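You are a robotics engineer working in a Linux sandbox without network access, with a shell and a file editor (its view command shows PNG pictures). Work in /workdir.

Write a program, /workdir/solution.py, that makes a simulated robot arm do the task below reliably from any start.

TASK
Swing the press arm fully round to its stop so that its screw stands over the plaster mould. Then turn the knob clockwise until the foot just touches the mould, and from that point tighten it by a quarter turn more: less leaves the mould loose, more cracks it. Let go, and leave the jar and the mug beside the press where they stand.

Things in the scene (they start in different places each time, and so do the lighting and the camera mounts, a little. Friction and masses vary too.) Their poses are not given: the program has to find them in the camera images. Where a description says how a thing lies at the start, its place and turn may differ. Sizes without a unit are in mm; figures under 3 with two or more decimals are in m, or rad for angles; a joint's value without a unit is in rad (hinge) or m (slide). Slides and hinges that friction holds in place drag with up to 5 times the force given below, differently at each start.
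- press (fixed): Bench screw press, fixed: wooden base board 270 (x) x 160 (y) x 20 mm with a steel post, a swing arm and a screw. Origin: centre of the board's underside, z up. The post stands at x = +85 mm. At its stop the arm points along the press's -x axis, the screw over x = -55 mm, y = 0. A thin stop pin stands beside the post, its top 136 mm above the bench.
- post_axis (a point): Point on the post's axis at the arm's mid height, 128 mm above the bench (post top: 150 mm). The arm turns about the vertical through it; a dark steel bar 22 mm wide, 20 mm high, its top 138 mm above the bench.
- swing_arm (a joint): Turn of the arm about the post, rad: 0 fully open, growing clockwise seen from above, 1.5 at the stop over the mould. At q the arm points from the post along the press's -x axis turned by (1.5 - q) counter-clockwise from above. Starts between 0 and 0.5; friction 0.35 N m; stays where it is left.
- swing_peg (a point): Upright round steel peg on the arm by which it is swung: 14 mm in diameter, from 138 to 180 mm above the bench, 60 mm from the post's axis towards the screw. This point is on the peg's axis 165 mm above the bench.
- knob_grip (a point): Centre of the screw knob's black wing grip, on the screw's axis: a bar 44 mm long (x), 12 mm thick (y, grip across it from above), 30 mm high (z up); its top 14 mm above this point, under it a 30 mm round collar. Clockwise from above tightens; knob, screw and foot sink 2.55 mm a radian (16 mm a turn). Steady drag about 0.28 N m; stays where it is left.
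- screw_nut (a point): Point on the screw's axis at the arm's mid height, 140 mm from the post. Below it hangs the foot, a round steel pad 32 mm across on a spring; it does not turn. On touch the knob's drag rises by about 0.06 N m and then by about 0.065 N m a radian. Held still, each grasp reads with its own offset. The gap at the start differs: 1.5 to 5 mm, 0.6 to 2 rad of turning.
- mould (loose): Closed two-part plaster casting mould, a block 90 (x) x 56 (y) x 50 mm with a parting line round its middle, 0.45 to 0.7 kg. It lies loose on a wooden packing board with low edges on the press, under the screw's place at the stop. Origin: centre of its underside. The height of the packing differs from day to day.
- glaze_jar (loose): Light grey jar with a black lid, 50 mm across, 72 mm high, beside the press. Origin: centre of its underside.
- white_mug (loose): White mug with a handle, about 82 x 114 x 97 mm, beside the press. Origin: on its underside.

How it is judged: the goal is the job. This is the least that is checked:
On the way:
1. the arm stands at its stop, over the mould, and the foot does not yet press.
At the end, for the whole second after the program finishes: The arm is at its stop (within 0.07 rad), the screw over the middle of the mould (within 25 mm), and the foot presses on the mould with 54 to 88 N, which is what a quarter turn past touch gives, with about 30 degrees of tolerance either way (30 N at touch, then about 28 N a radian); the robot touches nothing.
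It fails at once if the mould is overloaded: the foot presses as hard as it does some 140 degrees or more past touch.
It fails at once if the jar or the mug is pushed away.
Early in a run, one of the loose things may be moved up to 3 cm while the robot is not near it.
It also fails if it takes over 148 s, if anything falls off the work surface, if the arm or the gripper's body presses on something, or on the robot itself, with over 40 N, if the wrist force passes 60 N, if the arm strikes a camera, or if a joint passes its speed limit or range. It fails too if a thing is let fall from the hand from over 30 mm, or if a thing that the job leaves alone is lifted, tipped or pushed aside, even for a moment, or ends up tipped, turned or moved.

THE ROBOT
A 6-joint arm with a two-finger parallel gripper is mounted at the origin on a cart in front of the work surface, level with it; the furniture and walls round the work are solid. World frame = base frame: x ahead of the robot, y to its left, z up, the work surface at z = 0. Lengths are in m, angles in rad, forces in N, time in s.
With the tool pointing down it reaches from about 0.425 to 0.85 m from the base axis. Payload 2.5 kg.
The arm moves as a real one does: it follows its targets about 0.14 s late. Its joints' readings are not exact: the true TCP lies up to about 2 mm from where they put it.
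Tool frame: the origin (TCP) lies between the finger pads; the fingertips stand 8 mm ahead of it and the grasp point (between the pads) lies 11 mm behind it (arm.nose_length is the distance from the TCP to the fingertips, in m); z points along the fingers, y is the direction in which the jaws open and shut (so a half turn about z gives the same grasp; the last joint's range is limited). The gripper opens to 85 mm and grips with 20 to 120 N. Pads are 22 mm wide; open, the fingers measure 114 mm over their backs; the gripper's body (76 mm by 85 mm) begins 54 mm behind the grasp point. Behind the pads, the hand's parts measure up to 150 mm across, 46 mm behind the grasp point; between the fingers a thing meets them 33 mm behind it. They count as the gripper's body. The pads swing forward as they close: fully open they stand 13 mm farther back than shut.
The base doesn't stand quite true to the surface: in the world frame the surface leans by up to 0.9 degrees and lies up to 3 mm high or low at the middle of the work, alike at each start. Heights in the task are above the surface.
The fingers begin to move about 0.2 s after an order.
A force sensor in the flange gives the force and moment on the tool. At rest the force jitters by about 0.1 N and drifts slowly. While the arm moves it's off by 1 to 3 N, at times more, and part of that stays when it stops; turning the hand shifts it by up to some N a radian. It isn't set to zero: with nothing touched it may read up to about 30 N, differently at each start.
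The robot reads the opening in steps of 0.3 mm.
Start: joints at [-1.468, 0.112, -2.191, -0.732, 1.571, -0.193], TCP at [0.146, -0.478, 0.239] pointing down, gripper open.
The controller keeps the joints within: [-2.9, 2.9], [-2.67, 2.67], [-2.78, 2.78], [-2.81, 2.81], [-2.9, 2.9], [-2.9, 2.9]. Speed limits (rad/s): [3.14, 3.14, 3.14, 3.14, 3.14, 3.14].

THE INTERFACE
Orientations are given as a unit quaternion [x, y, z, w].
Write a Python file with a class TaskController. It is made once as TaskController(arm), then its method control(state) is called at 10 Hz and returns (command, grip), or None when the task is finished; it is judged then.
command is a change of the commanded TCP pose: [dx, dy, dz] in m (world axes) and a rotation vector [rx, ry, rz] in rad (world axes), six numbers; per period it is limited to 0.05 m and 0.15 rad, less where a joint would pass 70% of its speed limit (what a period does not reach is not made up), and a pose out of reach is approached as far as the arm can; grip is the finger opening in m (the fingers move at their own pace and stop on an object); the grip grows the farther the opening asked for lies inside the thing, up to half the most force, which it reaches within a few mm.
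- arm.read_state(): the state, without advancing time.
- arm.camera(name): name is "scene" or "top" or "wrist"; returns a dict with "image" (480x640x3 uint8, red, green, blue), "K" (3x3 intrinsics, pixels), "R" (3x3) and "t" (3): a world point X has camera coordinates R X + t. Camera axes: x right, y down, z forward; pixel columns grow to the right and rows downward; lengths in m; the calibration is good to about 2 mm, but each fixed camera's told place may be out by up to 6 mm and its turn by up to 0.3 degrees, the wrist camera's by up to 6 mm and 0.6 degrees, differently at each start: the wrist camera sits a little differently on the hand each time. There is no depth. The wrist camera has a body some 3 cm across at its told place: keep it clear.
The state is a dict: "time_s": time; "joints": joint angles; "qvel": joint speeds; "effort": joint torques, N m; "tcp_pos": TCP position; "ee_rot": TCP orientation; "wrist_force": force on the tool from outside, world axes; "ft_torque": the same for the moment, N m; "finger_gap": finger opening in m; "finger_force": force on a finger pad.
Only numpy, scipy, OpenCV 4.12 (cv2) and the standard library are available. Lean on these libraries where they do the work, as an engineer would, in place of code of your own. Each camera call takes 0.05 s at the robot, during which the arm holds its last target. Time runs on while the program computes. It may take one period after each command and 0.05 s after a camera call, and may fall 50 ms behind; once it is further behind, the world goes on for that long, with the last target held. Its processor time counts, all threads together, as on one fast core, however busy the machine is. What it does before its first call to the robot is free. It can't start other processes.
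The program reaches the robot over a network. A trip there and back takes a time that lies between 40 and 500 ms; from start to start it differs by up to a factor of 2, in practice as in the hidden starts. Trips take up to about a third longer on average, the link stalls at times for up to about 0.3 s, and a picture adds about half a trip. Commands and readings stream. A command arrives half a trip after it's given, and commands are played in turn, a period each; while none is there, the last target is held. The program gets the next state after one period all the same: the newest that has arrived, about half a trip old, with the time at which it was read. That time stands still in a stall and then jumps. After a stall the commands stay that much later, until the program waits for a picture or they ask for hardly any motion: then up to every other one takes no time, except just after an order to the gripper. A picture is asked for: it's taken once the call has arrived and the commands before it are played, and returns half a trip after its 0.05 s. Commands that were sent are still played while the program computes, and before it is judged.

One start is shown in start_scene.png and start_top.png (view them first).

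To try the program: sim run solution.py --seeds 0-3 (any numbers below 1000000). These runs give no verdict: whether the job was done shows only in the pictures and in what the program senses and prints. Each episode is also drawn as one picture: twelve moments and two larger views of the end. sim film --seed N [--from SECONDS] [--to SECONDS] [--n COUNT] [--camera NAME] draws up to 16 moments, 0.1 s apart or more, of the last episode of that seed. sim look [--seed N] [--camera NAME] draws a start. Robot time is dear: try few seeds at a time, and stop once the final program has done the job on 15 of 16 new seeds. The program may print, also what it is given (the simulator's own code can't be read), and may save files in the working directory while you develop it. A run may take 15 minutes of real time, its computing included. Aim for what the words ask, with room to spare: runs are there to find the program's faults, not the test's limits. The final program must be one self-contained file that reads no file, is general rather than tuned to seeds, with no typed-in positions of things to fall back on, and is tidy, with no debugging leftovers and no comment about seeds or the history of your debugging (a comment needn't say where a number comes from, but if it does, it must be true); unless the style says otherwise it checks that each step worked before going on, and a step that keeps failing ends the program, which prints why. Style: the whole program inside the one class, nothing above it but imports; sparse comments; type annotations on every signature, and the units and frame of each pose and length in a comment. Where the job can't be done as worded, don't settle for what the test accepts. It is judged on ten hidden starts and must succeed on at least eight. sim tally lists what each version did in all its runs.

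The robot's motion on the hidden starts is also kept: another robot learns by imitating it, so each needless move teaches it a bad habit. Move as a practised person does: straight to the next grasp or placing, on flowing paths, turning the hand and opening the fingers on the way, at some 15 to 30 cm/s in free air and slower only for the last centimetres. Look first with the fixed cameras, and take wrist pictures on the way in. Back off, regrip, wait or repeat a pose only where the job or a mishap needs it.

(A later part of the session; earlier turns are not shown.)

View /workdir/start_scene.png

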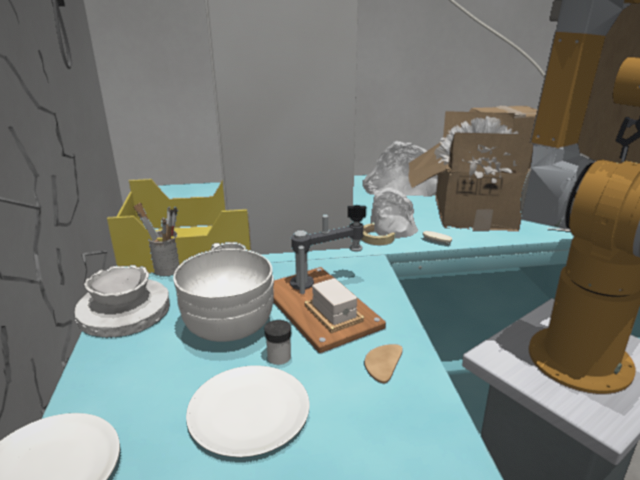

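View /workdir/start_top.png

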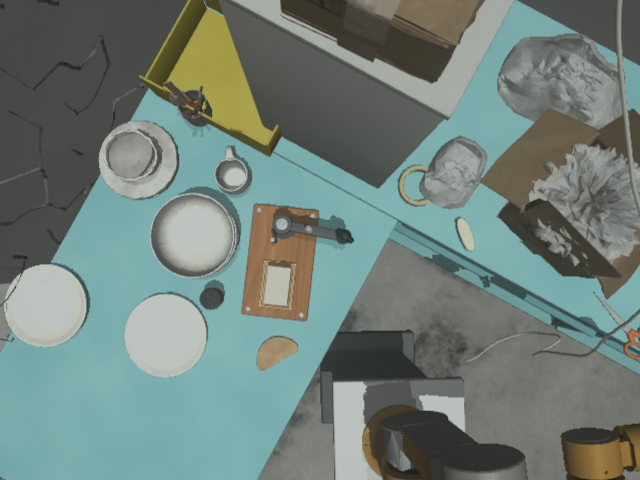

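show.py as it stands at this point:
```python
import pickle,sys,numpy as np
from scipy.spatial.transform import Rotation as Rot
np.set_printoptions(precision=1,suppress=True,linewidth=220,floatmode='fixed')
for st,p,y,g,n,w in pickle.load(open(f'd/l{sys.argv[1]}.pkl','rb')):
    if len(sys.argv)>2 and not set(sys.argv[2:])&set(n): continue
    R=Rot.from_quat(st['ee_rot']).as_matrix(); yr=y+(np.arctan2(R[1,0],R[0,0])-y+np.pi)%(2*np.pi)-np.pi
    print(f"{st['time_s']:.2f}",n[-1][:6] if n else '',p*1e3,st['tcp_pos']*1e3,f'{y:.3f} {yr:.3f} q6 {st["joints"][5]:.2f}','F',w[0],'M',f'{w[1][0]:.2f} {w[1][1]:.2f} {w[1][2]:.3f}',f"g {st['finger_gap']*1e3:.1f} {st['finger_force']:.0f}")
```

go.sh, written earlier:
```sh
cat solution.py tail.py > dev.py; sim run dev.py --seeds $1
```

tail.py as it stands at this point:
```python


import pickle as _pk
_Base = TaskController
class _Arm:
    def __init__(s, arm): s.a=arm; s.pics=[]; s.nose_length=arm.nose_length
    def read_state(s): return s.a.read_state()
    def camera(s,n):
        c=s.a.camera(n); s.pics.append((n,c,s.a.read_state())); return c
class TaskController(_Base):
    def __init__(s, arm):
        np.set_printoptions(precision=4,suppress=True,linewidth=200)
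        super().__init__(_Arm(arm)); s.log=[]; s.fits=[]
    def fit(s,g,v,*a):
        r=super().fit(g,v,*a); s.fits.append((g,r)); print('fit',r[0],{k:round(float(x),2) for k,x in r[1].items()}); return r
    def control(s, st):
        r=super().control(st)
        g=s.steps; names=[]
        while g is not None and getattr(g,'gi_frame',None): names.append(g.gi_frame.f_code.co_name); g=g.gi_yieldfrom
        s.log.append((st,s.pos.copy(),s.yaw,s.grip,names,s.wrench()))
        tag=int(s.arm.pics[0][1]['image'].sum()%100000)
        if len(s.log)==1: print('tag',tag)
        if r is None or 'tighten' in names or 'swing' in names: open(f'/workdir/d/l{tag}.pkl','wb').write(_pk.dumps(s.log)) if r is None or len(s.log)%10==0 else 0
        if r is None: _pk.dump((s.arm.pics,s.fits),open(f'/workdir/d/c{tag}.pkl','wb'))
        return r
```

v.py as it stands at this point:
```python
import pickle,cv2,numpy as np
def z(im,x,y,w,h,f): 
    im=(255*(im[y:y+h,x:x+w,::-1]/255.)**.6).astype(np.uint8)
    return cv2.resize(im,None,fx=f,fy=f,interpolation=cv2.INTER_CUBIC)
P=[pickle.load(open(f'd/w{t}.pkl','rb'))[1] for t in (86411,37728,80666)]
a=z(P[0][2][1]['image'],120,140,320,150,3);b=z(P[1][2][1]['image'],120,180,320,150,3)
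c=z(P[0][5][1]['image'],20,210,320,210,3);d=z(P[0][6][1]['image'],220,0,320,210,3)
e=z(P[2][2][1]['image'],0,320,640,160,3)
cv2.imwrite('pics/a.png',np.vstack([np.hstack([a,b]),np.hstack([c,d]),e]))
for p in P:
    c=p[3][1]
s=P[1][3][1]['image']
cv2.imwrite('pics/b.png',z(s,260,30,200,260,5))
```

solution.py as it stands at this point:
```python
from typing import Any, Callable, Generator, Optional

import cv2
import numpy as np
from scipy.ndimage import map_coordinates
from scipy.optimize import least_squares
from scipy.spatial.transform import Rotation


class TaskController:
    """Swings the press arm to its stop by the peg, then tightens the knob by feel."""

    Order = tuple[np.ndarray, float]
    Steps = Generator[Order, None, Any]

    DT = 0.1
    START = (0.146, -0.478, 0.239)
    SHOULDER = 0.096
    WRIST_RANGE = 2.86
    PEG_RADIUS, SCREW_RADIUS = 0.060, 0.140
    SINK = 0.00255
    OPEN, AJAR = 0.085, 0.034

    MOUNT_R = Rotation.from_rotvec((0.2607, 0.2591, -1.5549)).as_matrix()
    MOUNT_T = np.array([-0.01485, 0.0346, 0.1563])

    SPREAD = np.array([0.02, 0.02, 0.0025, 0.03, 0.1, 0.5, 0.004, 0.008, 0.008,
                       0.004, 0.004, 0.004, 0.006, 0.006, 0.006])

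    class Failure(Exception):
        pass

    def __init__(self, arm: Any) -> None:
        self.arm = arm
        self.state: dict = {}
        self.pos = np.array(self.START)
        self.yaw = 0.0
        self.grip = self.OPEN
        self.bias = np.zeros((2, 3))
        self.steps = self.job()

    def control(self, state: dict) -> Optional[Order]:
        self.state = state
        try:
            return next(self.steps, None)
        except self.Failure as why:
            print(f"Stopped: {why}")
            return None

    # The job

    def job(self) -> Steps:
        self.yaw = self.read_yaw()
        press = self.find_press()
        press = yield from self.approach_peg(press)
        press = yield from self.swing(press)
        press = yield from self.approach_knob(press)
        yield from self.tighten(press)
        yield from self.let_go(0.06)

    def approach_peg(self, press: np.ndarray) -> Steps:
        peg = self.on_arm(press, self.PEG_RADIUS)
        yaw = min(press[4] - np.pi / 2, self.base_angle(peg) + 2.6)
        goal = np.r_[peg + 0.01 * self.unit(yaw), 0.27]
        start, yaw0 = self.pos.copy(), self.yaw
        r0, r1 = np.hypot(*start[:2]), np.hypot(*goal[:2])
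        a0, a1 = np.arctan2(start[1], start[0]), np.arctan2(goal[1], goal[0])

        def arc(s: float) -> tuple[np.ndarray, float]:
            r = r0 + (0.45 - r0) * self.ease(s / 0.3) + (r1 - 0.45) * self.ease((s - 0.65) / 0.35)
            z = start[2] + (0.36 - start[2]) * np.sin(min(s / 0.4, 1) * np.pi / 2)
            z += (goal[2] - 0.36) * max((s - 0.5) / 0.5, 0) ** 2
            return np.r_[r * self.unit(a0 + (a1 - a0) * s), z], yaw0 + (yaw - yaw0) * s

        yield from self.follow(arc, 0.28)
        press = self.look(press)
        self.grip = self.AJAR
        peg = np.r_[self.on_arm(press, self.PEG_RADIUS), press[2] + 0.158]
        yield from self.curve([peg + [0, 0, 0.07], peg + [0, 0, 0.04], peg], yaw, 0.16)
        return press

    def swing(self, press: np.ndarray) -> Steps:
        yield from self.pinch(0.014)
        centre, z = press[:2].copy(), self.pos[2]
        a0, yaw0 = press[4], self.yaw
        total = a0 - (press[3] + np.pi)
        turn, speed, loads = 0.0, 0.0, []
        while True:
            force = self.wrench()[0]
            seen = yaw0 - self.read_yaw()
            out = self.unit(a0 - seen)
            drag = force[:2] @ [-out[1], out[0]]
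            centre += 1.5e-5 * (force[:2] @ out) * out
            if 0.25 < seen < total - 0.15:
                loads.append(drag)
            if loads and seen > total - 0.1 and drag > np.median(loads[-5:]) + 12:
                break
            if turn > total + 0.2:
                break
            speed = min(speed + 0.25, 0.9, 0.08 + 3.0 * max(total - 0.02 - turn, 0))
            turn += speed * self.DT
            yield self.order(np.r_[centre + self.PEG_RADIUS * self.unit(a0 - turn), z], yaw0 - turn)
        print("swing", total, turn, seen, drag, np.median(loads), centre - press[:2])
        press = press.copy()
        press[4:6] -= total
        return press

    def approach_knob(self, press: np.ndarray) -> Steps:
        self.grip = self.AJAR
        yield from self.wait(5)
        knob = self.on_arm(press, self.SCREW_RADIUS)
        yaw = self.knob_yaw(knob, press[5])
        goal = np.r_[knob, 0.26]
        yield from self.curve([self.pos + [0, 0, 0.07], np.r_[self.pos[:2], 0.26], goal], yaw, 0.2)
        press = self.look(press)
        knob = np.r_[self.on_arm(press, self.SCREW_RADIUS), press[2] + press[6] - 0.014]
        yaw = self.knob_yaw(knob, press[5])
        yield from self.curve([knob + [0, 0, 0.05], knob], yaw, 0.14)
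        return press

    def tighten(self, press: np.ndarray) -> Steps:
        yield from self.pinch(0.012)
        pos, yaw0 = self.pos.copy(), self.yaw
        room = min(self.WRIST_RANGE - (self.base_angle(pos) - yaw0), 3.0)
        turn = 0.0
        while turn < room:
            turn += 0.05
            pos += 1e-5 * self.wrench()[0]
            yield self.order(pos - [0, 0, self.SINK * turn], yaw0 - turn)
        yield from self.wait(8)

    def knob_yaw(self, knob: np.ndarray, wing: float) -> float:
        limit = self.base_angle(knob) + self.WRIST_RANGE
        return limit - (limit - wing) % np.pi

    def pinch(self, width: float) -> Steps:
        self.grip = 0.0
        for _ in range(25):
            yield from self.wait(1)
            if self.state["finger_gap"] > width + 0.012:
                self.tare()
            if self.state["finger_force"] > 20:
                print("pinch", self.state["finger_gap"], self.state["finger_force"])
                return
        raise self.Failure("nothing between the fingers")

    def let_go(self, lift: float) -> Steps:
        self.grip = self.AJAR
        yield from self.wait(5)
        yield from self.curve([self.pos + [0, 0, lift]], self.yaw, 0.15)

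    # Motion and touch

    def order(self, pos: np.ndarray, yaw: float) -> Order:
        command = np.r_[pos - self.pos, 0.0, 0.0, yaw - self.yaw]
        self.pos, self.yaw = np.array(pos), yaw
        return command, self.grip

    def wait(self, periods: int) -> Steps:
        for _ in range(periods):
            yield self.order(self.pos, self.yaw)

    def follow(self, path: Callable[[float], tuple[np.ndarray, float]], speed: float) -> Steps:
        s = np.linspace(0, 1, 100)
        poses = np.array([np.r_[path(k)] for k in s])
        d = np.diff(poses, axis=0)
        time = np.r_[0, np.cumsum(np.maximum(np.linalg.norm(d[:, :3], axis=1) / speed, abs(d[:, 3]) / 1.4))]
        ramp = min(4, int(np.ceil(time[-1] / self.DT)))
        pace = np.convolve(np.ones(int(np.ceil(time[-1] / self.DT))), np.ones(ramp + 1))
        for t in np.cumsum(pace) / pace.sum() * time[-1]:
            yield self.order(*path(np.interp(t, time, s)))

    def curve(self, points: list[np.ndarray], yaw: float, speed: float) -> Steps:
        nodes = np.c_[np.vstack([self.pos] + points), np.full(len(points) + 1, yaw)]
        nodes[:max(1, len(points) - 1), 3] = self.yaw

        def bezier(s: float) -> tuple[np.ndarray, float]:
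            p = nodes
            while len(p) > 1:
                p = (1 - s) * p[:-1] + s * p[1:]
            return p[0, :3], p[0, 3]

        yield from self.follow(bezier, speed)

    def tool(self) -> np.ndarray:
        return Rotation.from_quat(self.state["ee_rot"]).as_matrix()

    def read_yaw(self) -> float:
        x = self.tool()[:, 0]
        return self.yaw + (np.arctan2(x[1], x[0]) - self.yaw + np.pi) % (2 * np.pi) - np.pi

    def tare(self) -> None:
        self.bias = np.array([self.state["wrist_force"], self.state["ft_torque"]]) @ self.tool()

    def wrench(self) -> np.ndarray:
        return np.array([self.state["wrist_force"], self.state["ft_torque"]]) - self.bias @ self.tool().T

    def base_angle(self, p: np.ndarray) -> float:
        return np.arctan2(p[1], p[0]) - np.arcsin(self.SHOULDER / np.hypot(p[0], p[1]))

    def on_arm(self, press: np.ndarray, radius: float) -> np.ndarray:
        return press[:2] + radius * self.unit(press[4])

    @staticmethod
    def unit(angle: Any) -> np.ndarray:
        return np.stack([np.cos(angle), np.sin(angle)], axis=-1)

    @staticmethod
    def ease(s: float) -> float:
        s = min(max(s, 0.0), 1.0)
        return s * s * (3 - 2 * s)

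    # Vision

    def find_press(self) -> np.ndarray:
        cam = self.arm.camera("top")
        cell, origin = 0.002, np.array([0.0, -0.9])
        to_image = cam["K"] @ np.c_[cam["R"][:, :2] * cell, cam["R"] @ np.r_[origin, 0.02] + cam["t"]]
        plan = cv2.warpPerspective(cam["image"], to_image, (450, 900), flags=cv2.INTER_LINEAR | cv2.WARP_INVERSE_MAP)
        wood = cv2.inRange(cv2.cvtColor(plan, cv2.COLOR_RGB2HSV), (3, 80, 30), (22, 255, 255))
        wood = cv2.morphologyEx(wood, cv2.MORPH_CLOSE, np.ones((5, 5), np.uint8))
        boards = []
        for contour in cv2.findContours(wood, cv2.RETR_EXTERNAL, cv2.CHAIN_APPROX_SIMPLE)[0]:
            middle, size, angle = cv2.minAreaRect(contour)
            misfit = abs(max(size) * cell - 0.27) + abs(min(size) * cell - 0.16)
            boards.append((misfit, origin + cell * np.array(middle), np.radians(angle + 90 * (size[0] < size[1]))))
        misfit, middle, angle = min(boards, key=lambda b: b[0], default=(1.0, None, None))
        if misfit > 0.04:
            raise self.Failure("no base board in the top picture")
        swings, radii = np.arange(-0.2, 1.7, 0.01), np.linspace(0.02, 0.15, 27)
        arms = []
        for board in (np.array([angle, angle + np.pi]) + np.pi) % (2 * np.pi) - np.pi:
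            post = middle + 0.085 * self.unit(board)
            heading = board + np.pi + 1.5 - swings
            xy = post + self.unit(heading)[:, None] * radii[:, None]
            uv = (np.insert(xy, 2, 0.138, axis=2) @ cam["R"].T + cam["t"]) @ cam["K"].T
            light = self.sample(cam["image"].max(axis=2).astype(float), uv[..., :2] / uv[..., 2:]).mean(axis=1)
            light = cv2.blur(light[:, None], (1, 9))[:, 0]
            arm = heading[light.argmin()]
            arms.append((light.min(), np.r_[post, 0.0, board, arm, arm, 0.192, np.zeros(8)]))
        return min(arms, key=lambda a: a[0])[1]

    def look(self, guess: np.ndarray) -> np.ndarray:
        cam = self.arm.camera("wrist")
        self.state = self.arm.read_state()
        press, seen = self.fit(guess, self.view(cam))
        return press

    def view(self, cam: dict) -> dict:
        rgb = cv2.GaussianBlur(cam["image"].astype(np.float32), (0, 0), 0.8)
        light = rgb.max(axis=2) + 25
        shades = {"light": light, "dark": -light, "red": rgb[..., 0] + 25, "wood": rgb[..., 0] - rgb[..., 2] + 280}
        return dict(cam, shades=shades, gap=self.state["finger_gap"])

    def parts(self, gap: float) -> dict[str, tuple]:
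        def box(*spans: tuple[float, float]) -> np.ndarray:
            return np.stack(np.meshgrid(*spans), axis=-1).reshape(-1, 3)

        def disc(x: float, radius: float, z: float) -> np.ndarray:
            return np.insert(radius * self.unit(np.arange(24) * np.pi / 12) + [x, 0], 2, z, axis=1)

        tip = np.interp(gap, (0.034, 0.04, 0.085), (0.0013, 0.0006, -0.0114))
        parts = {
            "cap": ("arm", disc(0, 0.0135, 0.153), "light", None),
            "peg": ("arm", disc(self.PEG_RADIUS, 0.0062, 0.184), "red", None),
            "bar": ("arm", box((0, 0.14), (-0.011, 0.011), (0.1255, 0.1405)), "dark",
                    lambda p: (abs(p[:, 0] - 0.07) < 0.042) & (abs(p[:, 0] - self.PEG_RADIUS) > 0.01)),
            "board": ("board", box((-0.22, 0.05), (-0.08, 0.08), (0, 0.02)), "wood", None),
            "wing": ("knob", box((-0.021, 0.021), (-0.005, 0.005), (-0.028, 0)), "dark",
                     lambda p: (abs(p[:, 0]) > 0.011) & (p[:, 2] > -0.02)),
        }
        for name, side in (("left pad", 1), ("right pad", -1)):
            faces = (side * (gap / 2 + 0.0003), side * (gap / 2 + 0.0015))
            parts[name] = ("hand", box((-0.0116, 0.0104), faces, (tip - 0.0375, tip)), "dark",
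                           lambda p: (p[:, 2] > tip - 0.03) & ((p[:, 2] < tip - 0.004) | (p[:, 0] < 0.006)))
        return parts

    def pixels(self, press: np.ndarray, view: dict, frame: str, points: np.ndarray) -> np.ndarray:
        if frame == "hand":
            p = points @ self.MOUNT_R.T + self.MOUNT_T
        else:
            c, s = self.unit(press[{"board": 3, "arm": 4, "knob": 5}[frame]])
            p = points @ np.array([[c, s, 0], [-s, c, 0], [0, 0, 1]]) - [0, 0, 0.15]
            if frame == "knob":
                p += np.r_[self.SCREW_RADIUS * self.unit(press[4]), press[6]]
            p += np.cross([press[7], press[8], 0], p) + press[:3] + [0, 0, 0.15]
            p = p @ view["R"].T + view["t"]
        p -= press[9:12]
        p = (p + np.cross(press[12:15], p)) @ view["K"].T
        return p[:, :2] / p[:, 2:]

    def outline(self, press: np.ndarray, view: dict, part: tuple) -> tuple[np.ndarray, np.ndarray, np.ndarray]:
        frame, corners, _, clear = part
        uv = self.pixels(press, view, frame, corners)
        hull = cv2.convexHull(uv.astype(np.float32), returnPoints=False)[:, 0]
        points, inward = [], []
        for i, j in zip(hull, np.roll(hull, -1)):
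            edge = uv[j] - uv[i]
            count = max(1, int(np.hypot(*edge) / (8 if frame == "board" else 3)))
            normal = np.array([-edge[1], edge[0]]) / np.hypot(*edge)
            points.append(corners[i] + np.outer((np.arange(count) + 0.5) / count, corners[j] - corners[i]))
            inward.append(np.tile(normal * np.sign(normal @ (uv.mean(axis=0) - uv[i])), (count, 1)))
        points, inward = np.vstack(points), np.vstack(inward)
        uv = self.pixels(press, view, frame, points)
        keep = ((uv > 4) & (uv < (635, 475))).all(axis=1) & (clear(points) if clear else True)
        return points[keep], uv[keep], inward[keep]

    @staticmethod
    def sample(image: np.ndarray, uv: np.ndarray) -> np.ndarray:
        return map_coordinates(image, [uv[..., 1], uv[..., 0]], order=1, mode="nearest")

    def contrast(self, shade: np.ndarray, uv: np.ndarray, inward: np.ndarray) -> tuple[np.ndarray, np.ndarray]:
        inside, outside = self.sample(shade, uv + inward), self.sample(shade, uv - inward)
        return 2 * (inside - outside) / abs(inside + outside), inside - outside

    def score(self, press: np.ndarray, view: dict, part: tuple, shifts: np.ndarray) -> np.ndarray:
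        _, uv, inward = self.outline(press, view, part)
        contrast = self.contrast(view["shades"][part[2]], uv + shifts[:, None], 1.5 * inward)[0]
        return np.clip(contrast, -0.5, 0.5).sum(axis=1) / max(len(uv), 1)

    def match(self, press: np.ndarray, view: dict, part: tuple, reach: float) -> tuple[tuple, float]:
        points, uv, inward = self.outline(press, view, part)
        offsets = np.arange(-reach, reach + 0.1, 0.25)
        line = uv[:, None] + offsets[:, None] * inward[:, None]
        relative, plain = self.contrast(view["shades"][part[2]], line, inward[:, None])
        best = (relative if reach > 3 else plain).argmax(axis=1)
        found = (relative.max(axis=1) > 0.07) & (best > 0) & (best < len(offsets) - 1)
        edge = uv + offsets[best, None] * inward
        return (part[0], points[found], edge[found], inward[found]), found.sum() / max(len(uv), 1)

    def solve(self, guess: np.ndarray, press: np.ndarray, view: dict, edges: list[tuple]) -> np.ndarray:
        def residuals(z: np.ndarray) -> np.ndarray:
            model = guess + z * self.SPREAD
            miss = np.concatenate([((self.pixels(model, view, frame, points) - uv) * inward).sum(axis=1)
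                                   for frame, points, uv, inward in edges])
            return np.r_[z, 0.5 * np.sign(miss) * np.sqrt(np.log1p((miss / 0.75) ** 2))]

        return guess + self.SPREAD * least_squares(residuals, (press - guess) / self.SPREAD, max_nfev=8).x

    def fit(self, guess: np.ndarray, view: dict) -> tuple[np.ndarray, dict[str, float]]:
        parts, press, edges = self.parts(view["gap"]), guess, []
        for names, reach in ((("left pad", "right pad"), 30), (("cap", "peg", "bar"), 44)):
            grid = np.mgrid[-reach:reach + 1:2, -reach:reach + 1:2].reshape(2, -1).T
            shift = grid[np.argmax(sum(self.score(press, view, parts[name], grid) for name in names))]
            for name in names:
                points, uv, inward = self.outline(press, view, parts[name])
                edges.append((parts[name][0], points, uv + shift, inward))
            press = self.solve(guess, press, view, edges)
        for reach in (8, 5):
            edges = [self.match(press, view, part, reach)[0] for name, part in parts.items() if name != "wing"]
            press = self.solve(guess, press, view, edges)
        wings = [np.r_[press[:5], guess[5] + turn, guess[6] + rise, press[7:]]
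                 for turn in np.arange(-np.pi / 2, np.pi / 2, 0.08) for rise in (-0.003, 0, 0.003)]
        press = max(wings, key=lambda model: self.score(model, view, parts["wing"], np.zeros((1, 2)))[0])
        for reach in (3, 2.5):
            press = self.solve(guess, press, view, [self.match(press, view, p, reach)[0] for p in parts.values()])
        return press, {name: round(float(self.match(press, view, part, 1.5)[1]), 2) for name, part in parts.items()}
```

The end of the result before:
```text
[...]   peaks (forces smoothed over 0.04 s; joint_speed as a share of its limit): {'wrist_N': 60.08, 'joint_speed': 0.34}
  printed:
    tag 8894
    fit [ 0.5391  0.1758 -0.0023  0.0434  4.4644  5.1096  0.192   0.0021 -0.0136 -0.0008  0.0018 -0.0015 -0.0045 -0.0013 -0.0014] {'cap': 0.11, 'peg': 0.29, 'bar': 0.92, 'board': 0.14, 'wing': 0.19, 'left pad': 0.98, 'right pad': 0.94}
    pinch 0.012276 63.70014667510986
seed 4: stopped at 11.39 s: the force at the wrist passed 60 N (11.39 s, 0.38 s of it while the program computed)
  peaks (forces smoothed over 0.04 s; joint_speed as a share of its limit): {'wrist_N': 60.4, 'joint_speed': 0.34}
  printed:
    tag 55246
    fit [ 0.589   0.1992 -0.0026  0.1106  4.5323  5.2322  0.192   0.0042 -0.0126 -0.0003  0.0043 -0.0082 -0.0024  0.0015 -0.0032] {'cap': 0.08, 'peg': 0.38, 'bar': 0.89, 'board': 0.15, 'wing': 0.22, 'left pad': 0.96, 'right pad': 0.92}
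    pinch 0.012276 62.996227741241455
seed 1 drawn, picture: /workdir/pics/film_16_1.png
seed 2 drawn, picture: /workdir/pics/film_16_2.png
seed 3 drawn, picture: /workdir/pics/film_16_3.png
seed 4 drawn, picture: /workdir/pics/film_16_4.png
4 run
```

```bash
cd /workdir; python3 show.py 37728 pinch swing; echo; python3 show.py 80666 pinch swing approach_knob; echo;  python3 show.py 8894 pinch swing
```

View /workdir/pics/film_16_1.png

```text
6.33 wait [564.5 157.1 154.4] [560.9 160.0 216.8] 2.730 2.730 q6 -2.62 F [-7.2 -2.8 -3.2] M -0.04 -0.01 0.105 g 34.1 0
6.45 wait [564.5 157.1 154.4] [563.1 158.0 198.4] 2.730 2.730 q6 -2.62 F [0.0 0.0 0.0] M 0.00 0.00 -0.000 g 34.1 0
6.53 wait [564.5 157.1 154.4] [563.7 157.3 187.2] 2.730 2.730 q6 -2.62 F [0.0 0.0 0.0] M 0.00 0.00 -0.000 g 34.1 0
6.62 wait [564.5 157.1 154.4] [563.9 156.9 175.4] 2.730 2.730 q6 -2.62 F [0.0 0.0 0.0] M 0.00 0.00 -0.000 g 34.1 0
6.72 wait [564.5 157.1 154.4] [564.0 156.8 165.5] 2.730 2.730 q6 -2.62 F [0.0 0.0 0.0] M 0.00 0.00 -0.000 g 34.1 0
6.83 wait [564.5 157.1 154.4] [564.1 156.8 158.5] 2.730 2.730 q6 -2.62 F [0.0 0.0 0.0] M 0.00 0.00 -0.000 g 34.1 0
6.94 wait [564.5 157.1 154.4] [564.2 156.8 155.2] 2.730 2.730 q6 -2.62 F [ 0.0  0.0 -0.0] M -0.00 0.00 0.000 g 34.1 0
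7.05 wait [564.5 157.1 154.4] [564.5 156.8 155.2] 2.730 2.730 q6 -2.62 F [ 0.0  0.0 -0.0] M 0.00 0.00 0.000 g 30.3 0
7.12 wait [564.5 157.1 154.4] [564.6 156.9 155.3] 2.730 2.730 q6 -2.62 F [-0.3  0.2  0.6] M -0.01 0.01 0.000 g 19.4 0
7.22 swing [563.1 157.6 154.4] [564.7 157.1 155.4] 2.705 2.730 q6 -2.62 F [-4.2  0.1  5.9] M 0.11 0.77 -0.032 g 12.3 61
7.33 swing [560.3 158.8 154.4] [564.6 157.1 155.4] 2.655 2.730 q6 -2.62 F [-0.1  1.4  0.7] M 0.29 -0.09 -0.047 g 12.3 60
7.44 swing [556.3 160.8 154.4] [564.6 157.1 155.4] 2.580 2.730 q6 -2.62 F [-0.3  0.8  1.5] M 0.24 -0.12 -0.053 g 12.3 60
7.52 swing [551.6 163.5 154.4] [564.6 157.1 155.4] 2.490 2.730 q6 -2.62 F [-1.5  0.7  3.4] M 0.23 0.13 -0.047 g 12.3 60
7.62 swing [547.3 166.7 154.4] [564.6 157.1 155.4] 2.400 2.730 q6 -2.62 F [-2.2  0.9  4.2] M 0.22 0.24 -0.051 g 12.3 61
7.72 swing [543.2 170.3 154.4] [564.6 157.1 155.4] 2.310 2.730 q6 -2.62 F [-2.3  0.8  5.2] M 0.26 0.34 -0.054 g 12.3 61
7.83 swing [539.5 174.2 154.4] [564.6 157.1 155.4] 2.220 2.727 q6 -2.62 F [-0.2  1.3  5.0] M 0.31 -0.12 0.003 g 12.3 61
7.92 swing [536.2 178.5 154.4] [564.6 157.0 155.4] 2.130 2.708 q6 -2.60 F [8.2 2.2 1.9] M 0.51 -1.71 0.197 g 12.3 61
8.04 swing [533.2 183.1 154.4] [562.0 157.9 155.4] 2.040 2.650 q6 -2.54 F [7.7 1.8 3.2] M 0.45 -1.52 0.337 g 12.3 61
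8.13 swing [530.7 187.9 154.4] [558.5 159.3 155.4] 1.950 2.585 q6 -2.47 F [8.0 0.9 3.9] M 0.24 -1.36 0.368 g 12.3 61
8.22 swing [528.6 192.9 154.4] [554.5 161.2 155.5] 1.860 2.508 q6 -2.39 F [ 6.2 -0.7  4.7] M 0.00 -1.12 0.405 g 12.3 61
8.35 swing [527.0 198.0 154.4] [549.1 164.5 155.5] 1.770 2.398 q6 -2.27 F [ 3.8 -3.3  6.8] M -0.37 -0.63 0.479 g 12.3 61
8.44 swing [525.7 203.3 154.4] [545.4 167.2 155.5] 1.680 2.316 q6 -2.18 F [ 1.6 -5.2  8.8] M -0.69 -0.10 0.530 g 12.3 61

6.68 wait [548.5 207.7 154.9] [547.7 209.1 222.8] 2.771 2.771 q6 -2.57 F [ -3.7  -2.6 -11.1] M -0.12 0.03 0.028 g 34.1 0
6.78 wait [548.5 207.7 154.9] [548.0 208.5 208.3] 2.771 2.771 q6 -2.57 F [-0.0 -0.0 -0.0] M -0.00 0.00 0.000 g 34.1 0
6.88 wait [548.5 207.7 154.9] [548.3 208.1 193.9] 2.771 2.771 q6 -2.57 F [ 0.0 -0.0  0.0] M 0.00 -0.00 0.000 g 34.1 0
6.97 wait [548.5 207.7 154.9] [548.1 207.8 181.3] 2.771 2.771 q6 -2.57 F [0.0 0.0 0.0] M -0.00 0.00 -0.000 g 34.1 0
7.08 wait [548.5 207.7 154.9] [548.0 207.7 170.2] 2.771 2.771 q6 -2.57 F [0.0 0.0 0.0] M 0.00 0.00 -0.000 g 34.1 0
7.19 wait [548.5 207.7 154.9] [548.0 207.7 161.2] 2.771 2.771 q6 -2.57 F [ 0.0 -0.0  0.0] M 0.00 0.00 -0.000 g 34.1 0
7.29 wait [548.5 207.7 154.9] [548.2 207.6 157.0] 2.771 2.771 q6 -2.57 F [ 0.0  0.0 -0.0] M 0.00 0.00 0.000 g 34.1 0
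7.34 wait [548.5 207.7 154.9] [548.2 207.6 155.9] 2.771 2.771 q6 -2.57 F [ 0.0 -0.0 -0.0] M 0.00 -0.00 0.000 g 34.1 0
7.44 wait [548.5 207.7 154.9] [548.5 207.6 155.6] 2.771 2.771 q6 -2.57 F [-0.0 -0.0 -0.0] M -0.00 0.00 0.000 g 32.7 0
7.47 wait [548.5 207.7 154.9] [548.5 207.6 155.7] 2.771 2.771 q6 -2.57 F [0.0 0.0 0.0] M 0.00 -0.00 -0.000 g 29.3 0
7.57 wait [548.5 207.7 154.9] [548.6 207.4 155.7] 2.771 2.771 q6 -2.57 F [-4.9  2.0  3.5] M -0.50 0.84 0.016 g 14.3 4
7.77 swing [547.1 208.3 154.9] [548.5 207.0 155.9] 2.746 2.770 q6 -2.57 F [-7.9 -3.8  8.1] M -0.54 1.50 -0.060 g 12.3 62
7.87 swing [544.5 209.7 154.9] [548.5 207.0 155.9] 2.696 2.770 q6 -2.57 F [-7.3 -3.3  7.1] M -0.52 1.33 -0.042 g 12.3 62
7.96 swing [540.6 212.0 154.9] [548.5 207.0 155.9] 2.621 2.770 q6 -2.57 F [-6.9 -3.6  7.0] M -0.51 1.32 -0.049 g 12.3 62
8.06 swing [536.3 215.1 154.9] [548.5 207.0 155.9] 2.531 2.770 q6 -2.57 F [-7.1 -3.8  7.0] M -0.52 1.32 -0.047 g 12.3 62
8.18 swing [532.2 218.7 154.9] [548.5 207.0 155.9] 2.441 2.770 q6 -2.57 F [-7.0 -4.0  6.9] M -0.52 1.33 -0.047 g 12.3 62
8.29 swing [528.5 222.6 154.9] [548.5 207.0 155.9] 2.351 2.770 q6 -2.57 F [-6.9 -3.4  6.9] M -0.52 1.33 -0.053 g 12.3 62
8.39 swing [525.2 226.8 154.9] [548.5 207.0 155.9] 2.261 2.770 q6 -2.57 F [-6.8 -3.6  6.8] M -0.52 1.31 -0.053 g 12.3 62
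8.49 swing [522.3 231.3 154.9] [548.5 207.0 155.9] 2.171 2.758 q6 -2.56 F [-1.6 -2.9  5.1] M -0.32 0.41 0.097 g 12.3 61
8.56 swing [519.8 236.1 154.9] [548.4 207.0 155.9] 2.081 2.736 q6 -2.54 F [ 9.9 -0.7 -2.9] M 0.05 -1.83 0.317 g 12.3 61
8.66 swing [517.8 241.2 154.9] [546.4 207.9 155.9] 1.991 2.685 q6 -2.49 F [10.4 -1.8 -2.1] M -0.15 -1.76 0.479 g 12.3 61
8.75 swing [516.3 246.4 154.9] [543.1 209.7 156.0] 1.901 2.619 q6 -2.41 F [10.1 -2.9 -1.9] M -0.27 -1.61 0.516 g 12.3 61
8.84 swing [515.2 251.7 154.9] [539.3 212.0 156.0] 1.811 2.542 q6 -2.33 F [ 7.5 -4.7  1.0] M -0.52 -1.29 0.545 g 12.3 61
8.93 swing [514.6 257.1 154.9] [535.9 214.5 156.0] 1.721 2.469 q6 -2.25 F [ 5.8 -6.0  1.6] M -0.79 -0.89 0.579 g 12.3 61
9.08 swing [514.4 261.3 154.9] [530.0 219.9 156.1] 1.649 2.327 q6 -2.10 F [  0.5 -10.2   6.7] M -1.44 0.25 0.684 g 12.3 62
9.18 swing [514.3 264.2 154.9] [526.6 223.8 156.1] 1.598 2.237 q6 -2.00 F [ -4.7 -13.0  11.0] M -1.94 1.33 0.713 g 12.3 62
9.28 swing [514.2 266.2 154.9] [523.5 228.0 156.1] 1.563 2.147 q6 -1.90 F [-12.5 -17.2  18.0] M -2.55 2.78 0.733 g 12.3 63
9.39 swing [514.0 267.5 154.9] [520.6 233.0 156.1] 1.538 2.050 q6 -1.79 F [-22.1 -21.1  26.2] M -3.26 4.67 0.689 g 12.3 64
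9.49 swing [513.6 268.4 154.9] [518.0 238.3 156.2] 1.521 1.960 q6 -1.69 F [-27.2 -21.7  29.6] M -3.40 5.63 0.596 g 12.3 65
9.59 swing [513.3 269.0 154.9] [516.0 243.9 156.2] 1.509 1.870 q6 -1.59 F [-26.1 -20.3  25.3] M -3.07 5.43 0.497 g 12.3 64
9.62 swing [512.9 269.4 154.9] [515.6 245.3 156.2] 1.500 1.847 q6 -1.57 F [-27.3 -20.0  25.9] M -3.06 5.61 0.467 g 12.3 64
9.77 swing [512.5 269.9 154.9] [513.9 254.0 156.3] 1.492 1.719 q6 -1.42 F [-31.5 -19.5  29.2] M -2.92 6.50 0.259 g 12.3 65
9.86 swing [512.1 270.4 154.9] [513.5 258.3 156.3] 1.484 1.656 q6 -1.36 F [-30.8 -18.4  28.7] M -2.73 6.44 0.176 g 12.3 65
9.97 swing [511.8 270.8 154.9] [513.4 262.0 156.4] 1.476 1.598 q6 -1.29 F [-28.6 -18.1  27.9] M -2.49 6.08 0.133 g 12.3 64
10.07 swing [511.5 271.4 154.9] [513.4 264.1 156.4] 1.468 1.563 q6 -1.25 F [-26.0 -16.3  24.7] M -2.23 5.46 0.154 g 12.3 64
10.18 swing [511.3 271.9 154.9] [513.4 265.3 156.4] 1.460 1.539 q6 -1.23 F [-22.2 -14.9  22.0] M -2.06 4.76 0.185 g 12.3 64
10.23 swing [511.1 272.4 154.9] [513.5 265.8 156.4] 1.452 1.528 q6 -1.22 F [-20.3 -15.1  20.3] M -1.95 4.33 0.214 g 12.3 63
10.31 swing [511.0 272.9 154.9] [513.5 266.2 156.5] 1.444 1.517 q6 -1.20 F [-16.9 -14.2  18.0] M -1.85 3.80 0.243 g 12.3 63
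10.42 swing [510.9 273.4 154.9] [513.5 266.6 156.5] 1.436 1.506 q6 -1.19 F [-13.2 -13.4  15.5] M -1.72 3.00 0.314 g 12.3 63
10.52 swing [510.9 273.8 154.9] [513.4 266.8 156.5] 1.428 1.497 q6 -1.18 F [ -9.1 -12.9  12.2] M -1.61 2.29 0.357 g 12.3 63
10.69 swing [511.0 274.3 154.9] [513.4 267.2 156.5] 1.420 1.482 q6 -1.17 F [ -2.1 -11.8   8.3] M -1.46 1.07 0.441 g 12.3 62
10.78 swing [511.2 274.8 154.9] [513.4 267.4 156.5] 1.412 1.475 q6 -1.16 F [  0.7 -11.4   5.9] M -1.37 0.50 0.478 g 12.3 62
10.89 swing [511.4 275.2 154.9] [513.4 267.7 156.6] 1.404 1.466 q6 -1.15 F [  3.3 -11.6   4.8] M -1.31 -0.01 0.522 g 12.3 62
10.99 swing [511.6 275.7 154.9] [513.4 268.0 156.6] 1.396 1.458 q6 -1.14 F [  5.5 -11.5   3.2] M -1.26 -0.31 0.540 g 12.3 62
11.09 swing [511.9 276.1 154.9] [513.5 268.4 156.6] 1.388 1.450 q6 -1.13 F [  6.5 -11.0   2.2] M -1.23 -0.59 0.573 g 12.3 61
11.17 swing [512.1 276.5 154.9] [513.5 268.6 156.6] 1.380 1.446 q6 -1.13 F [  6.7 -10.9   1.9] M -1.24 -0.66 0.574 g 12.3 61
11.26 swing [512.4 277.0 154.9] [513.5 268.9 156.6] 1.372 1.439 q6 -1.12 F [  7.6 -10.9   1.4] M -1.21 -0.78 0.586 g 12.3 61
11.38 swing [512.7 277.4 154.9] [513.6 269.4 156.6] 1.364 1.430 q6 -1.11 F [  7.5 -11.4   0.9] M -1.22 -0.77 0.592 g 12.3 61
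11.47 swing [512.9 277.8 154.9] [513.7 269.8 156.6] 1.356 1.422 q6 -1.10 F [  4.9 -12.5   2.9] M -1.45 -0.35 0.595 g 12.3 62
11.55 swing [513.1 278.3 154.9] [513.7 269.8 156.6] 1.348 1.417 q6 -1.09 F [  2.5 -14.1   5.0] M -1.82 0.19 0.658 g 12.3 62
11.66 swing [513.3 278.7 154.9] [513.7 269.8 156.6] 1.340 1.408 q6 -1.09 F [ -2.5 -17.1   9.2] M -2.38 1.12 0.740 g 12.3 62

6.41 wait [524.4 117.7 155.7] [523.2 121.8 229.6] 2.657 2.657 q6 -2.61 F [ 3.4 -2.0  0.4] M -0.03 -0.03 0.002 g 34.1 0
6.58 wait [524.4 117.7 155.7] [523.8 118.9 204.5] 2.657 2.657 q6 -2.61 F [-0.0  0.0 -0.0] M 0.00 0.00 0.000 g 34.1 0
6.67 wait [524.4 117.7 155.7] [524.2 118.2 192.3] 2.657 2.657 q6 -2.61 F [-0.0  0.0  0.0] M 0.00 0.00 0.000 g 34.1 0
6.78 wait [524.4 117.7 155.7] [524.9 118.1 181.6] 2.657 2.658 q6 -2.62 F [ 0.0  0.0 -0.0] M -0.00 -0.00 -0.000 g 34.1 15
6.88 wait [524.4 117.7 155.7] [526.8 118.8 173.7] 2.657 2.658 q6 -2.62 F [-0.0 -0.0 -0.0] M -0.00 0.00 0.000 g 34.1 4
6.94 wait [524.4 117.7 155.7] [526.2 119.4 167.6] 2.657 2.659 q6 -2.62 F [0.0 0.0 0.0] M 0.00 -0.00 0.000 g 34.1 2
7.04 wait [524.4 117.7 155.7] [526.3 119.4 161.5] 2.657 2.659 q6 -2.62 F [-0.0  0.0 -0.0] M -0.00 0.00 0.000 g 34.1 3
7.15 wait [524.4 117.7 155.7] [526.3 119.4 158.3] 2.657 2.659 q6 -2.62 F [0.0 0.0 0.0] M -0.00 0.00 0.000 g 34.1 3
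7.28 wait [524.4 117.7 155.7] [527.6 122.3 158.6] 2.657 2.660 q6 -2.62 F [ 0.0  0.0 -0.0] M 0.00 -0.00 -0.000 g 26.9 14
7.32 wait [524.4 117.7 155.7] [527.8 125.1 158.9] 2.657 2.661 q6 -2.62 F [-0.5  8.6  0.6] M 1.77 0.02 0.092 g 21.1 18
7.47 swing [523.0 118.3 155.7] [527.6 128.9 159.3] 2.632 2.665 q6 -2.62 F [-3.6 14.1  4.7] M 2.41 0.87 0.074 g 12.3 64
7.57 swing [520.2 119.3 155.7] [527.6 128.9 159.3] 2.582 2.665 q6 -2.62 F [-3.2 13.7  4.1] M 2.37 0.81 0.056 g 12.3 64
7.67 swing [516.0 121.1 155.7] [527.6 128.9 159.3] 2.507 2.665 q6 -2.62 F [-3.4 14.0  4.7] M 2.39 0.85 0.065 g 12.3 64
7.77 swing [511.2 123.6 155.7] [527.6 128.9 159.3] 2.417 2.665 q6 -2.62 F [-3.1 13.9  4.6] M 2.40 0.82 0.064 g 12.3 64
7.87 swing [506.6 126.5 155.7] [527.6 128.9 159.3] 2.327 2.665 q6 -2.62 F [-3.0 13.7  4.5] M 2.39 0.81 0.052 g 12.3 64
7.98 swing [502.2 129.8 155.7] [527.6 128.9 159.3] 2.237 2.665 q6 -2.62 F [-3.4 13.8  4.4] M 2.40 0.81 0.060 g 12.3 64
8.07 swing [498.2 133.6 155.7] [527.6 128.9 159.3] 2.147 2.665 q6 -2.62 F [-3.1 13.8  4.6] M 2.39 0.82 0.059 g 12.3 64
8.18 swing [494.5 137.6 155.7] [527.5 128.9 159.3] 2.057 2.655 q6 -2.61 F [-2.3 13.0  3.2] M 2.23 0.66 0.161 g 12.3 64
8.25 swing [491.2 142.0 155.7] [527.1 129.0 159.3] 1.967 2.633 q6 -2.58 F [-0.3 13.8  3.3] M 2.28 0.22 0.276 g 12.3 64
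8.35 swing [488.2 146.7 155.7] [524.5 129.6 159.3] 1.877 2.584 q6 -2.53 F [-0.2 13.9  4.0] M 2.34 0.33 0.345 g 12.3 63
8.47 swing [485.7 151.6 155.7] [519.6 131.3 159.4] 1.787 2.493 q6 -2.44 F [-0.3 15.2  3.0] M 2.59 0.27 0.408 g 12.3 63
8.53 swing [483.7 156.8 155.7] [517.0 132.3 159.4] 1.697 2.443 q6 -2.38 F [ 0.1 15.9  1.8] M 2.73 0.23 0.432 g 12.3 63
8.63 swing [482.1 162.1 155.7] [512.6 134.5 159.4] 1.607 2.355 q6 -2.29 F [ 0.1 18.0  0.6] M 2.98 0.15 0.506 g 12.3 63
8.73 swing [481.3 166.4 155.7] [508.3 136.9 159.5] 1.536 2.265 q6 -2.19 F [ 0.3 19.2 -0.3] M 3.20 0.14 0.610 g 12.3 62
8.84 swing [480.9 169.5 155.7] [504.0 140.0 159.5] 1.487 2.167 q6 -2.09 F [-0.7 20.1  0.3] M 3.37 0.22 0.734 g 12.3 62
8.94 swing [480.8 171.7 155.7] [500.4 143.0 159.5] 1.452 2.077 q6 -1.99 F [-0.6 20.1  1.5] M 3.47 0.47 0.863 g 12.3 62
9.04 swing [480.7 173.2 155.7] [497.1 146.3 159.6] 1.428 1.987 q6 -1.89 F [-2.9 20.8  3.3] M 3.45 0.86 0.973 g 12.3 62
9.14 swing [480.7 174.3 155.7] [494.3 149.5 159.6] 1.411 1.896 q6 -1.79 F [-3.7 18.6  5.1] M 3.30 1.09 0.990 g 12.3 62
9.22 swing [480.7 175.0 155.7] [492.1 152.4 159.7] 1.399 1.820 q6 -1.71 F [-6.6 17.9  8.1] M 3.13 1.65 1.004 g 12.3 62
9.36 swing [480.5 175.5 155.7] [489.1 157.2 159.7] 1.390 1.700 q6 -1.58 F [-17.1  14.3  19.0] M 2.54 3.60 1.118 g 12.3 63
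9.45 swing [480.2 175.9 155.7] [487.2 160.6 159.7] 1.382 1.622 q6 -1.49 F [-27.9  10.7  29.0] M 1.98 5.72 1.180 g 12.3 65
9.46 swing [479.8 176.2 155.7] [487.1 160.9 159.7] 1.374 1.616 q6 -1.48 F [-29.0  10.7  29.8] M 1.94 5.98 1.191 g 12.3 65
9.56 swing [479.3 176.6 155.7] [485.7 164.0 159.6] 1.366 1.547 q6 -1.41 F [-36.7   7.6  38.7] M 1.48 7.62 1.147 g 12.3 66
9.76 swing [478.6 177.0 155.7] [483.8 169.2 159.7] 1.358 1.460 q6 -1.31 F [-45.4   8.4  45.5] M 1.48 9.32 1.083 g 12.3 67
9.82 swing [477.9 177.4 155.7] [483.4 170.4 159.7] 1.350 1.442 q6 -1.29 F [-47.3   8.3  46.0] M 1.50 9.67 1.078 g 12.3 67
9.97 swing [477.2 177.8 155.7] [483.0 172.1 159.7] 1.342 1.416 q6 -1.26 F [-50.3   8.0  48.3] M 1.53 10.28 1.061 g 12.3 67
10.07 swing [476.4 178.3 155.7] [482.8 172.9 159.7] 1.334 1.404 q6 -1.24 F [-51.2   9.2  49.5] M 1.58 10.50 1.044 g 12.3 67
10.18 swing [475.7 178.7 155.7] [482.6 173.5 159.7] 1.326 1.394 q6 -1.23 F [-50.0   9.5  48.8] M 1.72 10.25 1.042 g 12.3 67
10.27 swing [474.9 179.1 155.7] [482.5 173.9 159.7] 1.318 1.386 q6 -1.23 F [-48.7   9.6  47.8] M 1.86 10.02 1.041 g 12.3 67
10.37 swing [474.2 179.6 155.7] [482.4 174.4 159.7] 1.310 1.378 q6 -1.22 F [-47.8  10.9  46.2] M 1.98 9.74 1.049 g 12.3 67
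10.40 swing [473.6 180.0 155.7] [482.3 174.6 159.7] 1.302 1.375 q6 -1.21 F [-46.9  11.1  45.9] M 2.03 9.64 1.043 g 12.3 67
10.47 swing [472.9 180.5 155.7] [482.2 175.0 159.7] 1.294 1.369 q6 -1.21 F [-44.0  11.9  44.5] M 2.23 9.01 1.052 g 12.3 67
10.68 swing [472.5 181.0 155.7] [482.0 175.8 159.8] 1.286 1.354 q6 -1.19 F [-31.8  15.1  37.1] M 2.77 6.76 1.062 g 12.3 66
10.73 swing [472.1 181.4 155.7] [481.9 176.0 159.8] 1.278 1.350 q6 -1.19 F [-26.6  16.1  33.1] M 2.97 5.86 1.059 g 12.3 66
```

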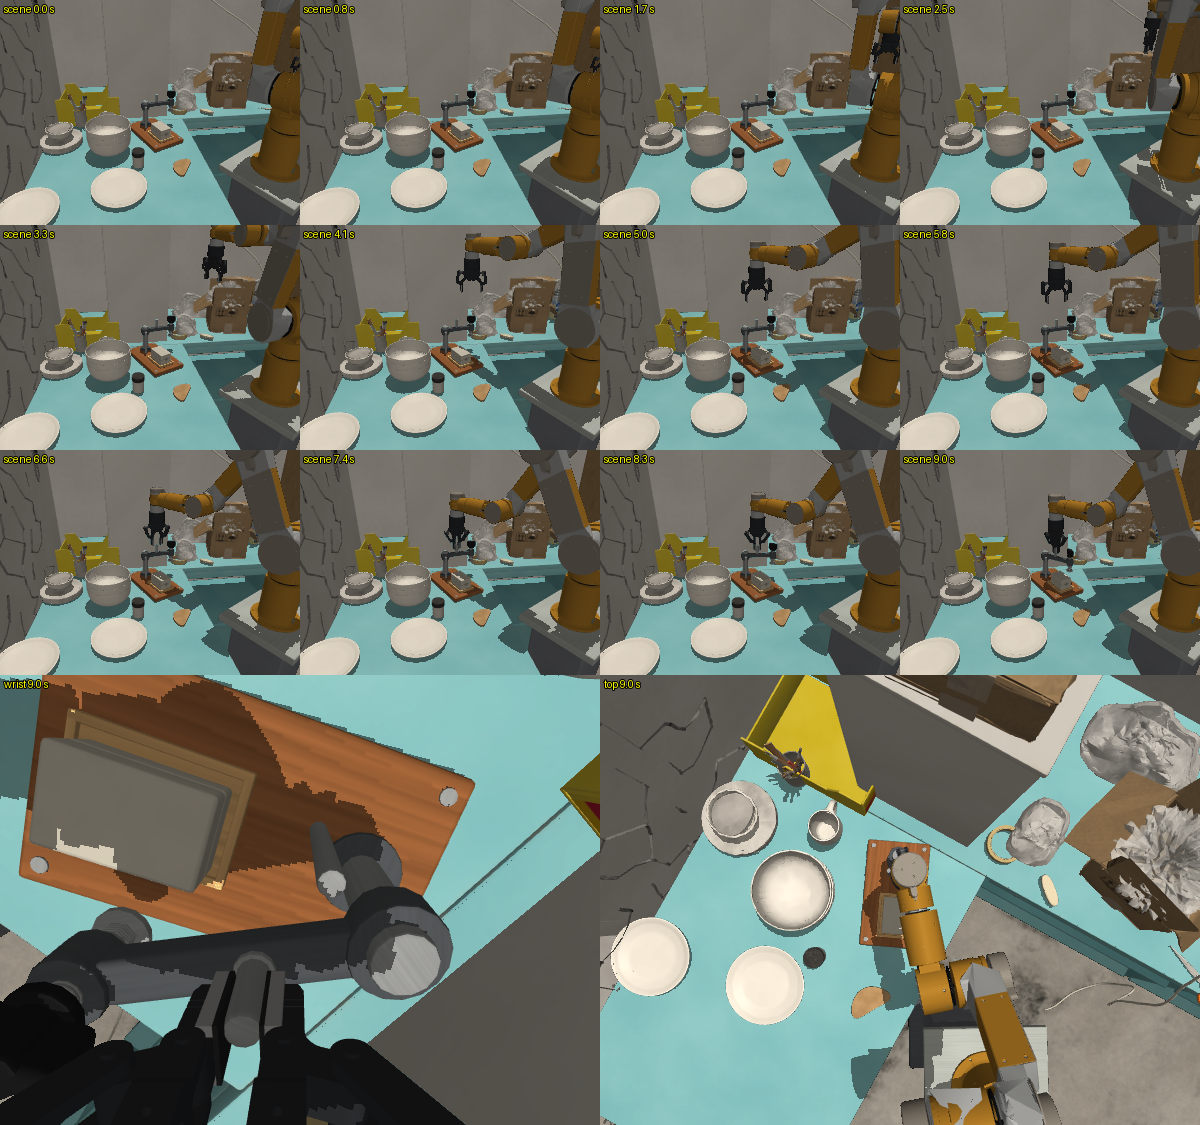

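```bash
cd /workdir; python3 - <<'E'
s=open('solution.py').read()
a=s.index("    def approach_peg"); b=s.index("        start, yaw0 = self.pos.copy()")
s=s[:a]+"""    def hook(self, press: np.ndarray, heading: float, slack: float) -> tuple[np.ndarray, float]:
        ahead = self.OPEN / 2 - 0.007 - slack
        xy = press[:2] + self.PEG_RADIUS * self.unit(heading) + ahead * self.unit(heading - np.pi / 2)
        return np.r_[xy, press[2] + 0.150], heading - np.pi

    def approach_peg(self, press: np.ndarray) -> Steps:
        hook, yaw = self.hook(press, press[4], 0.008)
        goal = np.r_[hook[:2] + 0.03 * self.unit(press[4]), 0.26]
"""+s[b:]
a=s.index("        self.grip = self.AJAR\n        peg = "); b=s.index("    def tighten")
s=s[:a]+"""        hook, yaw = self.hook(press, press[4], 0.008)
        yield from self.curve([hook + [0, 0, 0.07], hook + [0, 0, 0.04], hook], yaw, 0.16)
        return press

    def swing(self, press: np.ndarray) -> Steps:
        self.tare()
        stop = press[3] + np.pi
        total = press[4] - stop
        turn, speed, loads = 0.0, 0.0, []
        while True:
            reach = self.state["tcp_pos"][:2] - press[:2]
            rest = self.hook(press, stop, 0.0)[0][:2] - press[:2]
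            left = np.arctan2(rest[0] * reach[1] - rest[1] * reach[0], rest @ reach)
            drag = self.wrench()[0, :2] @ self.unit(stop + left + np.pi / 2)
            if 0.08 < left < total - 0.2:
                loads.append(drag)
            if loads and left < 0.08 and drag > np.median(loads[-5:]) + 12:
                break
            if turn > total + 0.35:
                break
            speed = min(speed + 0.3, 1.0, 0.12 + 3.0 * max(total + 0.02 - turn, 0))
            turn += speed * self.DT
            pos, yaw = self.hook(press, press[4] - turn, 0.008 * max(1 - turn / 0.25, 0))
            yield self.order(pos, yaw)
        print("swing", total, turn, left, drag, np.round(loads))
        press = press.copy()
        press[4:6] -= total
        return press

    def approach_knob(self, press: np.ndarray) -> Steps:
        knob = self.on_arm(press, self.SCREW_RADIUS)
        yaw = self.knob_yaw(knob, press[5])
        goal = np.r_[knob, 0.26]
        free = self.hook(press, press[4], 0.008)[0]
        yield from self.curve([free, free + [0, 0, 0.1], free + [0, 0, 0.11], goal], yaw, 0.2)
        press = self.look(press)
        self.grip = self.AJAR
        knob = np.r_[self.on_arm(press, self.SCREW_RADIUS), press[2] + press[6] - 0.014]
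        yaw = self.knob_yaw(knob, press[5])
        yield from self.curve([knob + [0, 0, 0.05], knob], yaw, 0.14)
        return press

"""+s[b:]
s=s.replace("pos += 1e-5 *","pos += 6e-6 *").replace("- yaw0), 3.0)","- yaw0), 2.6)")
s=s.replace("""        press, seen = self.fit(guess, self.view(cam))
""","""        press, seen = self.fit(guess, self.view(cam))
        if min(seen["cap"], seen["board"]) < 0.5:
            raise self.Failure("bad fit")
""")
open('solution.py','w').write(s)
s=open('tail.py').read()
s=s.replace("s.fits.append((g,r));","s.fits.append((g,r)); open(f'/workdir/d/c{s.tag}.pkl','wb').write(_pk.dumps((s.arm.pics,s.fits)));").replace("        tag=int(","        tag=s.tag=int(").replace("len(s.log)%10==0","len(s.log)%5==0")
open('tail.py','w').write(s)
E
cat > drawfit.py <<'E'
import pickle,sys,numpy as np,cv2
from solution import TaskController as T
np.set_printoptions(precision=4,suppress=True,linewidth=220)
t=T(None); ims=[]
for tag in sys.argv[1:]:
    pics,f=pickle.load(open(f'd/c{tag}.pkl','rb'))
    for (n,c,st),(g,r) in zip([p for p in pics if p[0]=='wrist'],f):
        t.state=st; v=t.view(c); m,q=t.fit(g,v); print(tag,m,{k:round(float(x),2) for k,x in q.items()})
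        im=cv2.resize((255*(c['image'][...,::-1]/255.)**.7).astype(np.uint8),None,fx=1.5,fy=1.5,interpolation=cv2.INTER_CUBIC)
        for mm,col in((g,(0,255,255)),(m,(0,0,255))):
          for k,p in t.parts(v['gap']).items():
            if mm is g and k not in('cap','peg'): continue
            for u in t.outline(mm,v,p)[1]: cv2.circle(im,tuple(np.round(u*1.5+.25).astype(int)),1,col,-1)
        cv2.putText(im,tag,(5,25),0,.8,(0,0,255),2); ims.append(im)
while len(ims)%2: ims.append(ims[0]*0)
cv2.imwrite('pics/a.png',np.vstack([np.hstack(ims[i:i+2]) for i in range(0,min(6,len(ims)),2)]))
E
sh go.sh 1-4
```

```text
seed 1: stopped at 10.03 s: the force at the wrist passed 60 N (10.03 s, 0.36 s of it while the program computed)
  peaks (forces smoothed over 0.04 s; joint_speed as a share of its limit): {'wrist_N': 60.37, 'joint_speed': 0.36}
  printed:
    tag 37728
    fit [ 0.5828  0.2133 -0.0028 -0.1051  4.3699  3.9162  0.1918  0.0041  0.0036  0.0031 -0.0008 -0.0041 -0.0007 -0.0033 -0.0023] {'cap': 1.0, 'peg': 0.67, 'bar': 1.0, 'board': 0.96, 'wing': 0.85, 'left pad': 0.97, 'right pad': 0.97}
    swing 1.3333381991644924 1.5484742733709893 -0.04989174839171784 30.919394478921266 [12. 13. 14. 14. 14. 15. 16. 16. 17. 18. 18. 17. 18.]
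seed 2: stopped at 9.90 s: the force at the wrist passed 60 N (9.9 s, 0.35 s of it while the program computed)
  peaks (forces smoothed over 0.04 s; joint_speed as a share of its limit): {'wrist_N': 60.03, 'joint_speed': 0.36}
  printed:
    tag 80666
    fit [ 0.5735  0.2609 -0.0022 -0.1635  4.2637  3.8643  0.1925  0.0056  0.003  -0.0011 -0.0025 -0.0064  0.0008  0.0021  0.0032] {'cap': 1.0, 'peg': 1.0, 'bar': 1.0, 'board': 0.95, 'wing': 0.85, 'left pad': 1.0, 'right pad': 0.97}
seed 3: stopped at 10.52 s: the force at the wrist passed 60 N (10.52 s, 0.36 s of it while the program computed)
  peaks (forces smoothed over 0.04 s; joint_speed as a share of its limit): {'wrist_N': 60.04, 'joint_speed': 0.37}
  printed:
    tag 8894
    fit [ 0.5417  0.1868 -0.0033  0.046   4.4706  4.1394  0.1926  0.0043  0.0057 -0.0013  0.0013 -0.0016 -0.0001 -0.0043 -0.0012] {'cap': 0.94, 'peg': 0.79, 'bar': 0.92, 'board': 0.95, 'wing': 0.81, 'left pad': 1.0, 'right pad': 0.97}
    swing 1.2829519903845656 1.576015951667812 -0.06539412850707696 32.18189308254828 [16. 16. 17. 14. 16. 17. 17. 17. 18. 19. 18. 19. 19. 19.]
seed 4: ran (25.37 s, 0.68 s of it while the program computed)
  peaks (forces smoothed over 0.04 s; joint_speed as a share of its limit): {'wrist_N': 50.5, 'joint_speed': 0.44}
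  printed:
    tag 55246
    fit [ 0.5901  0.2098 -0.0034  0.1149  4.5397  4.0889  0.1916  0.0025  0.0031 -0.001   0.0039 -0.0083  0.0005 -0.0037 -0.0041] {'cap': 1.0, 'peg': 1.0, 'bar': 0.99, 'board': 0.96, 'wing': 1.0, 'left pad': 0.92, 'right pad': 1.0}
    swing 1.2832741083365766 1.5523001727648869 -0.06162101007862659 29.957471977449504 [12. 13. 13. 14. 13. 13. 15. 16. 15. 15. 16. 17. 18.]
    fit [ 0.5912  0.2106 -0.0021  0.1134  3.2534  2.7762  0.191   0.0074 -0.0008 -0.0007  0.0043 -0.0085 -0.0022 -0.002  -0.005 ] {'cap': 0.92, 'peg': 0.75, 'bar': 0.81, 'board': 0.91, 'wing': 0.68, 'left pad': 0.96, 'right pad': 0.93}
    pinch 0.010571 63.56220602989197
seed 1 drawn, picture: /workdir/pics/film_20_1.png
seed 2 drawn, picture: /workdir/pics/film_20_2.png
seed 3 drawn, picture: /workdir/pics/film_20_3.png
seed 4 drawn, picture: /workdir/pics/film_20_4.png
4 run
```

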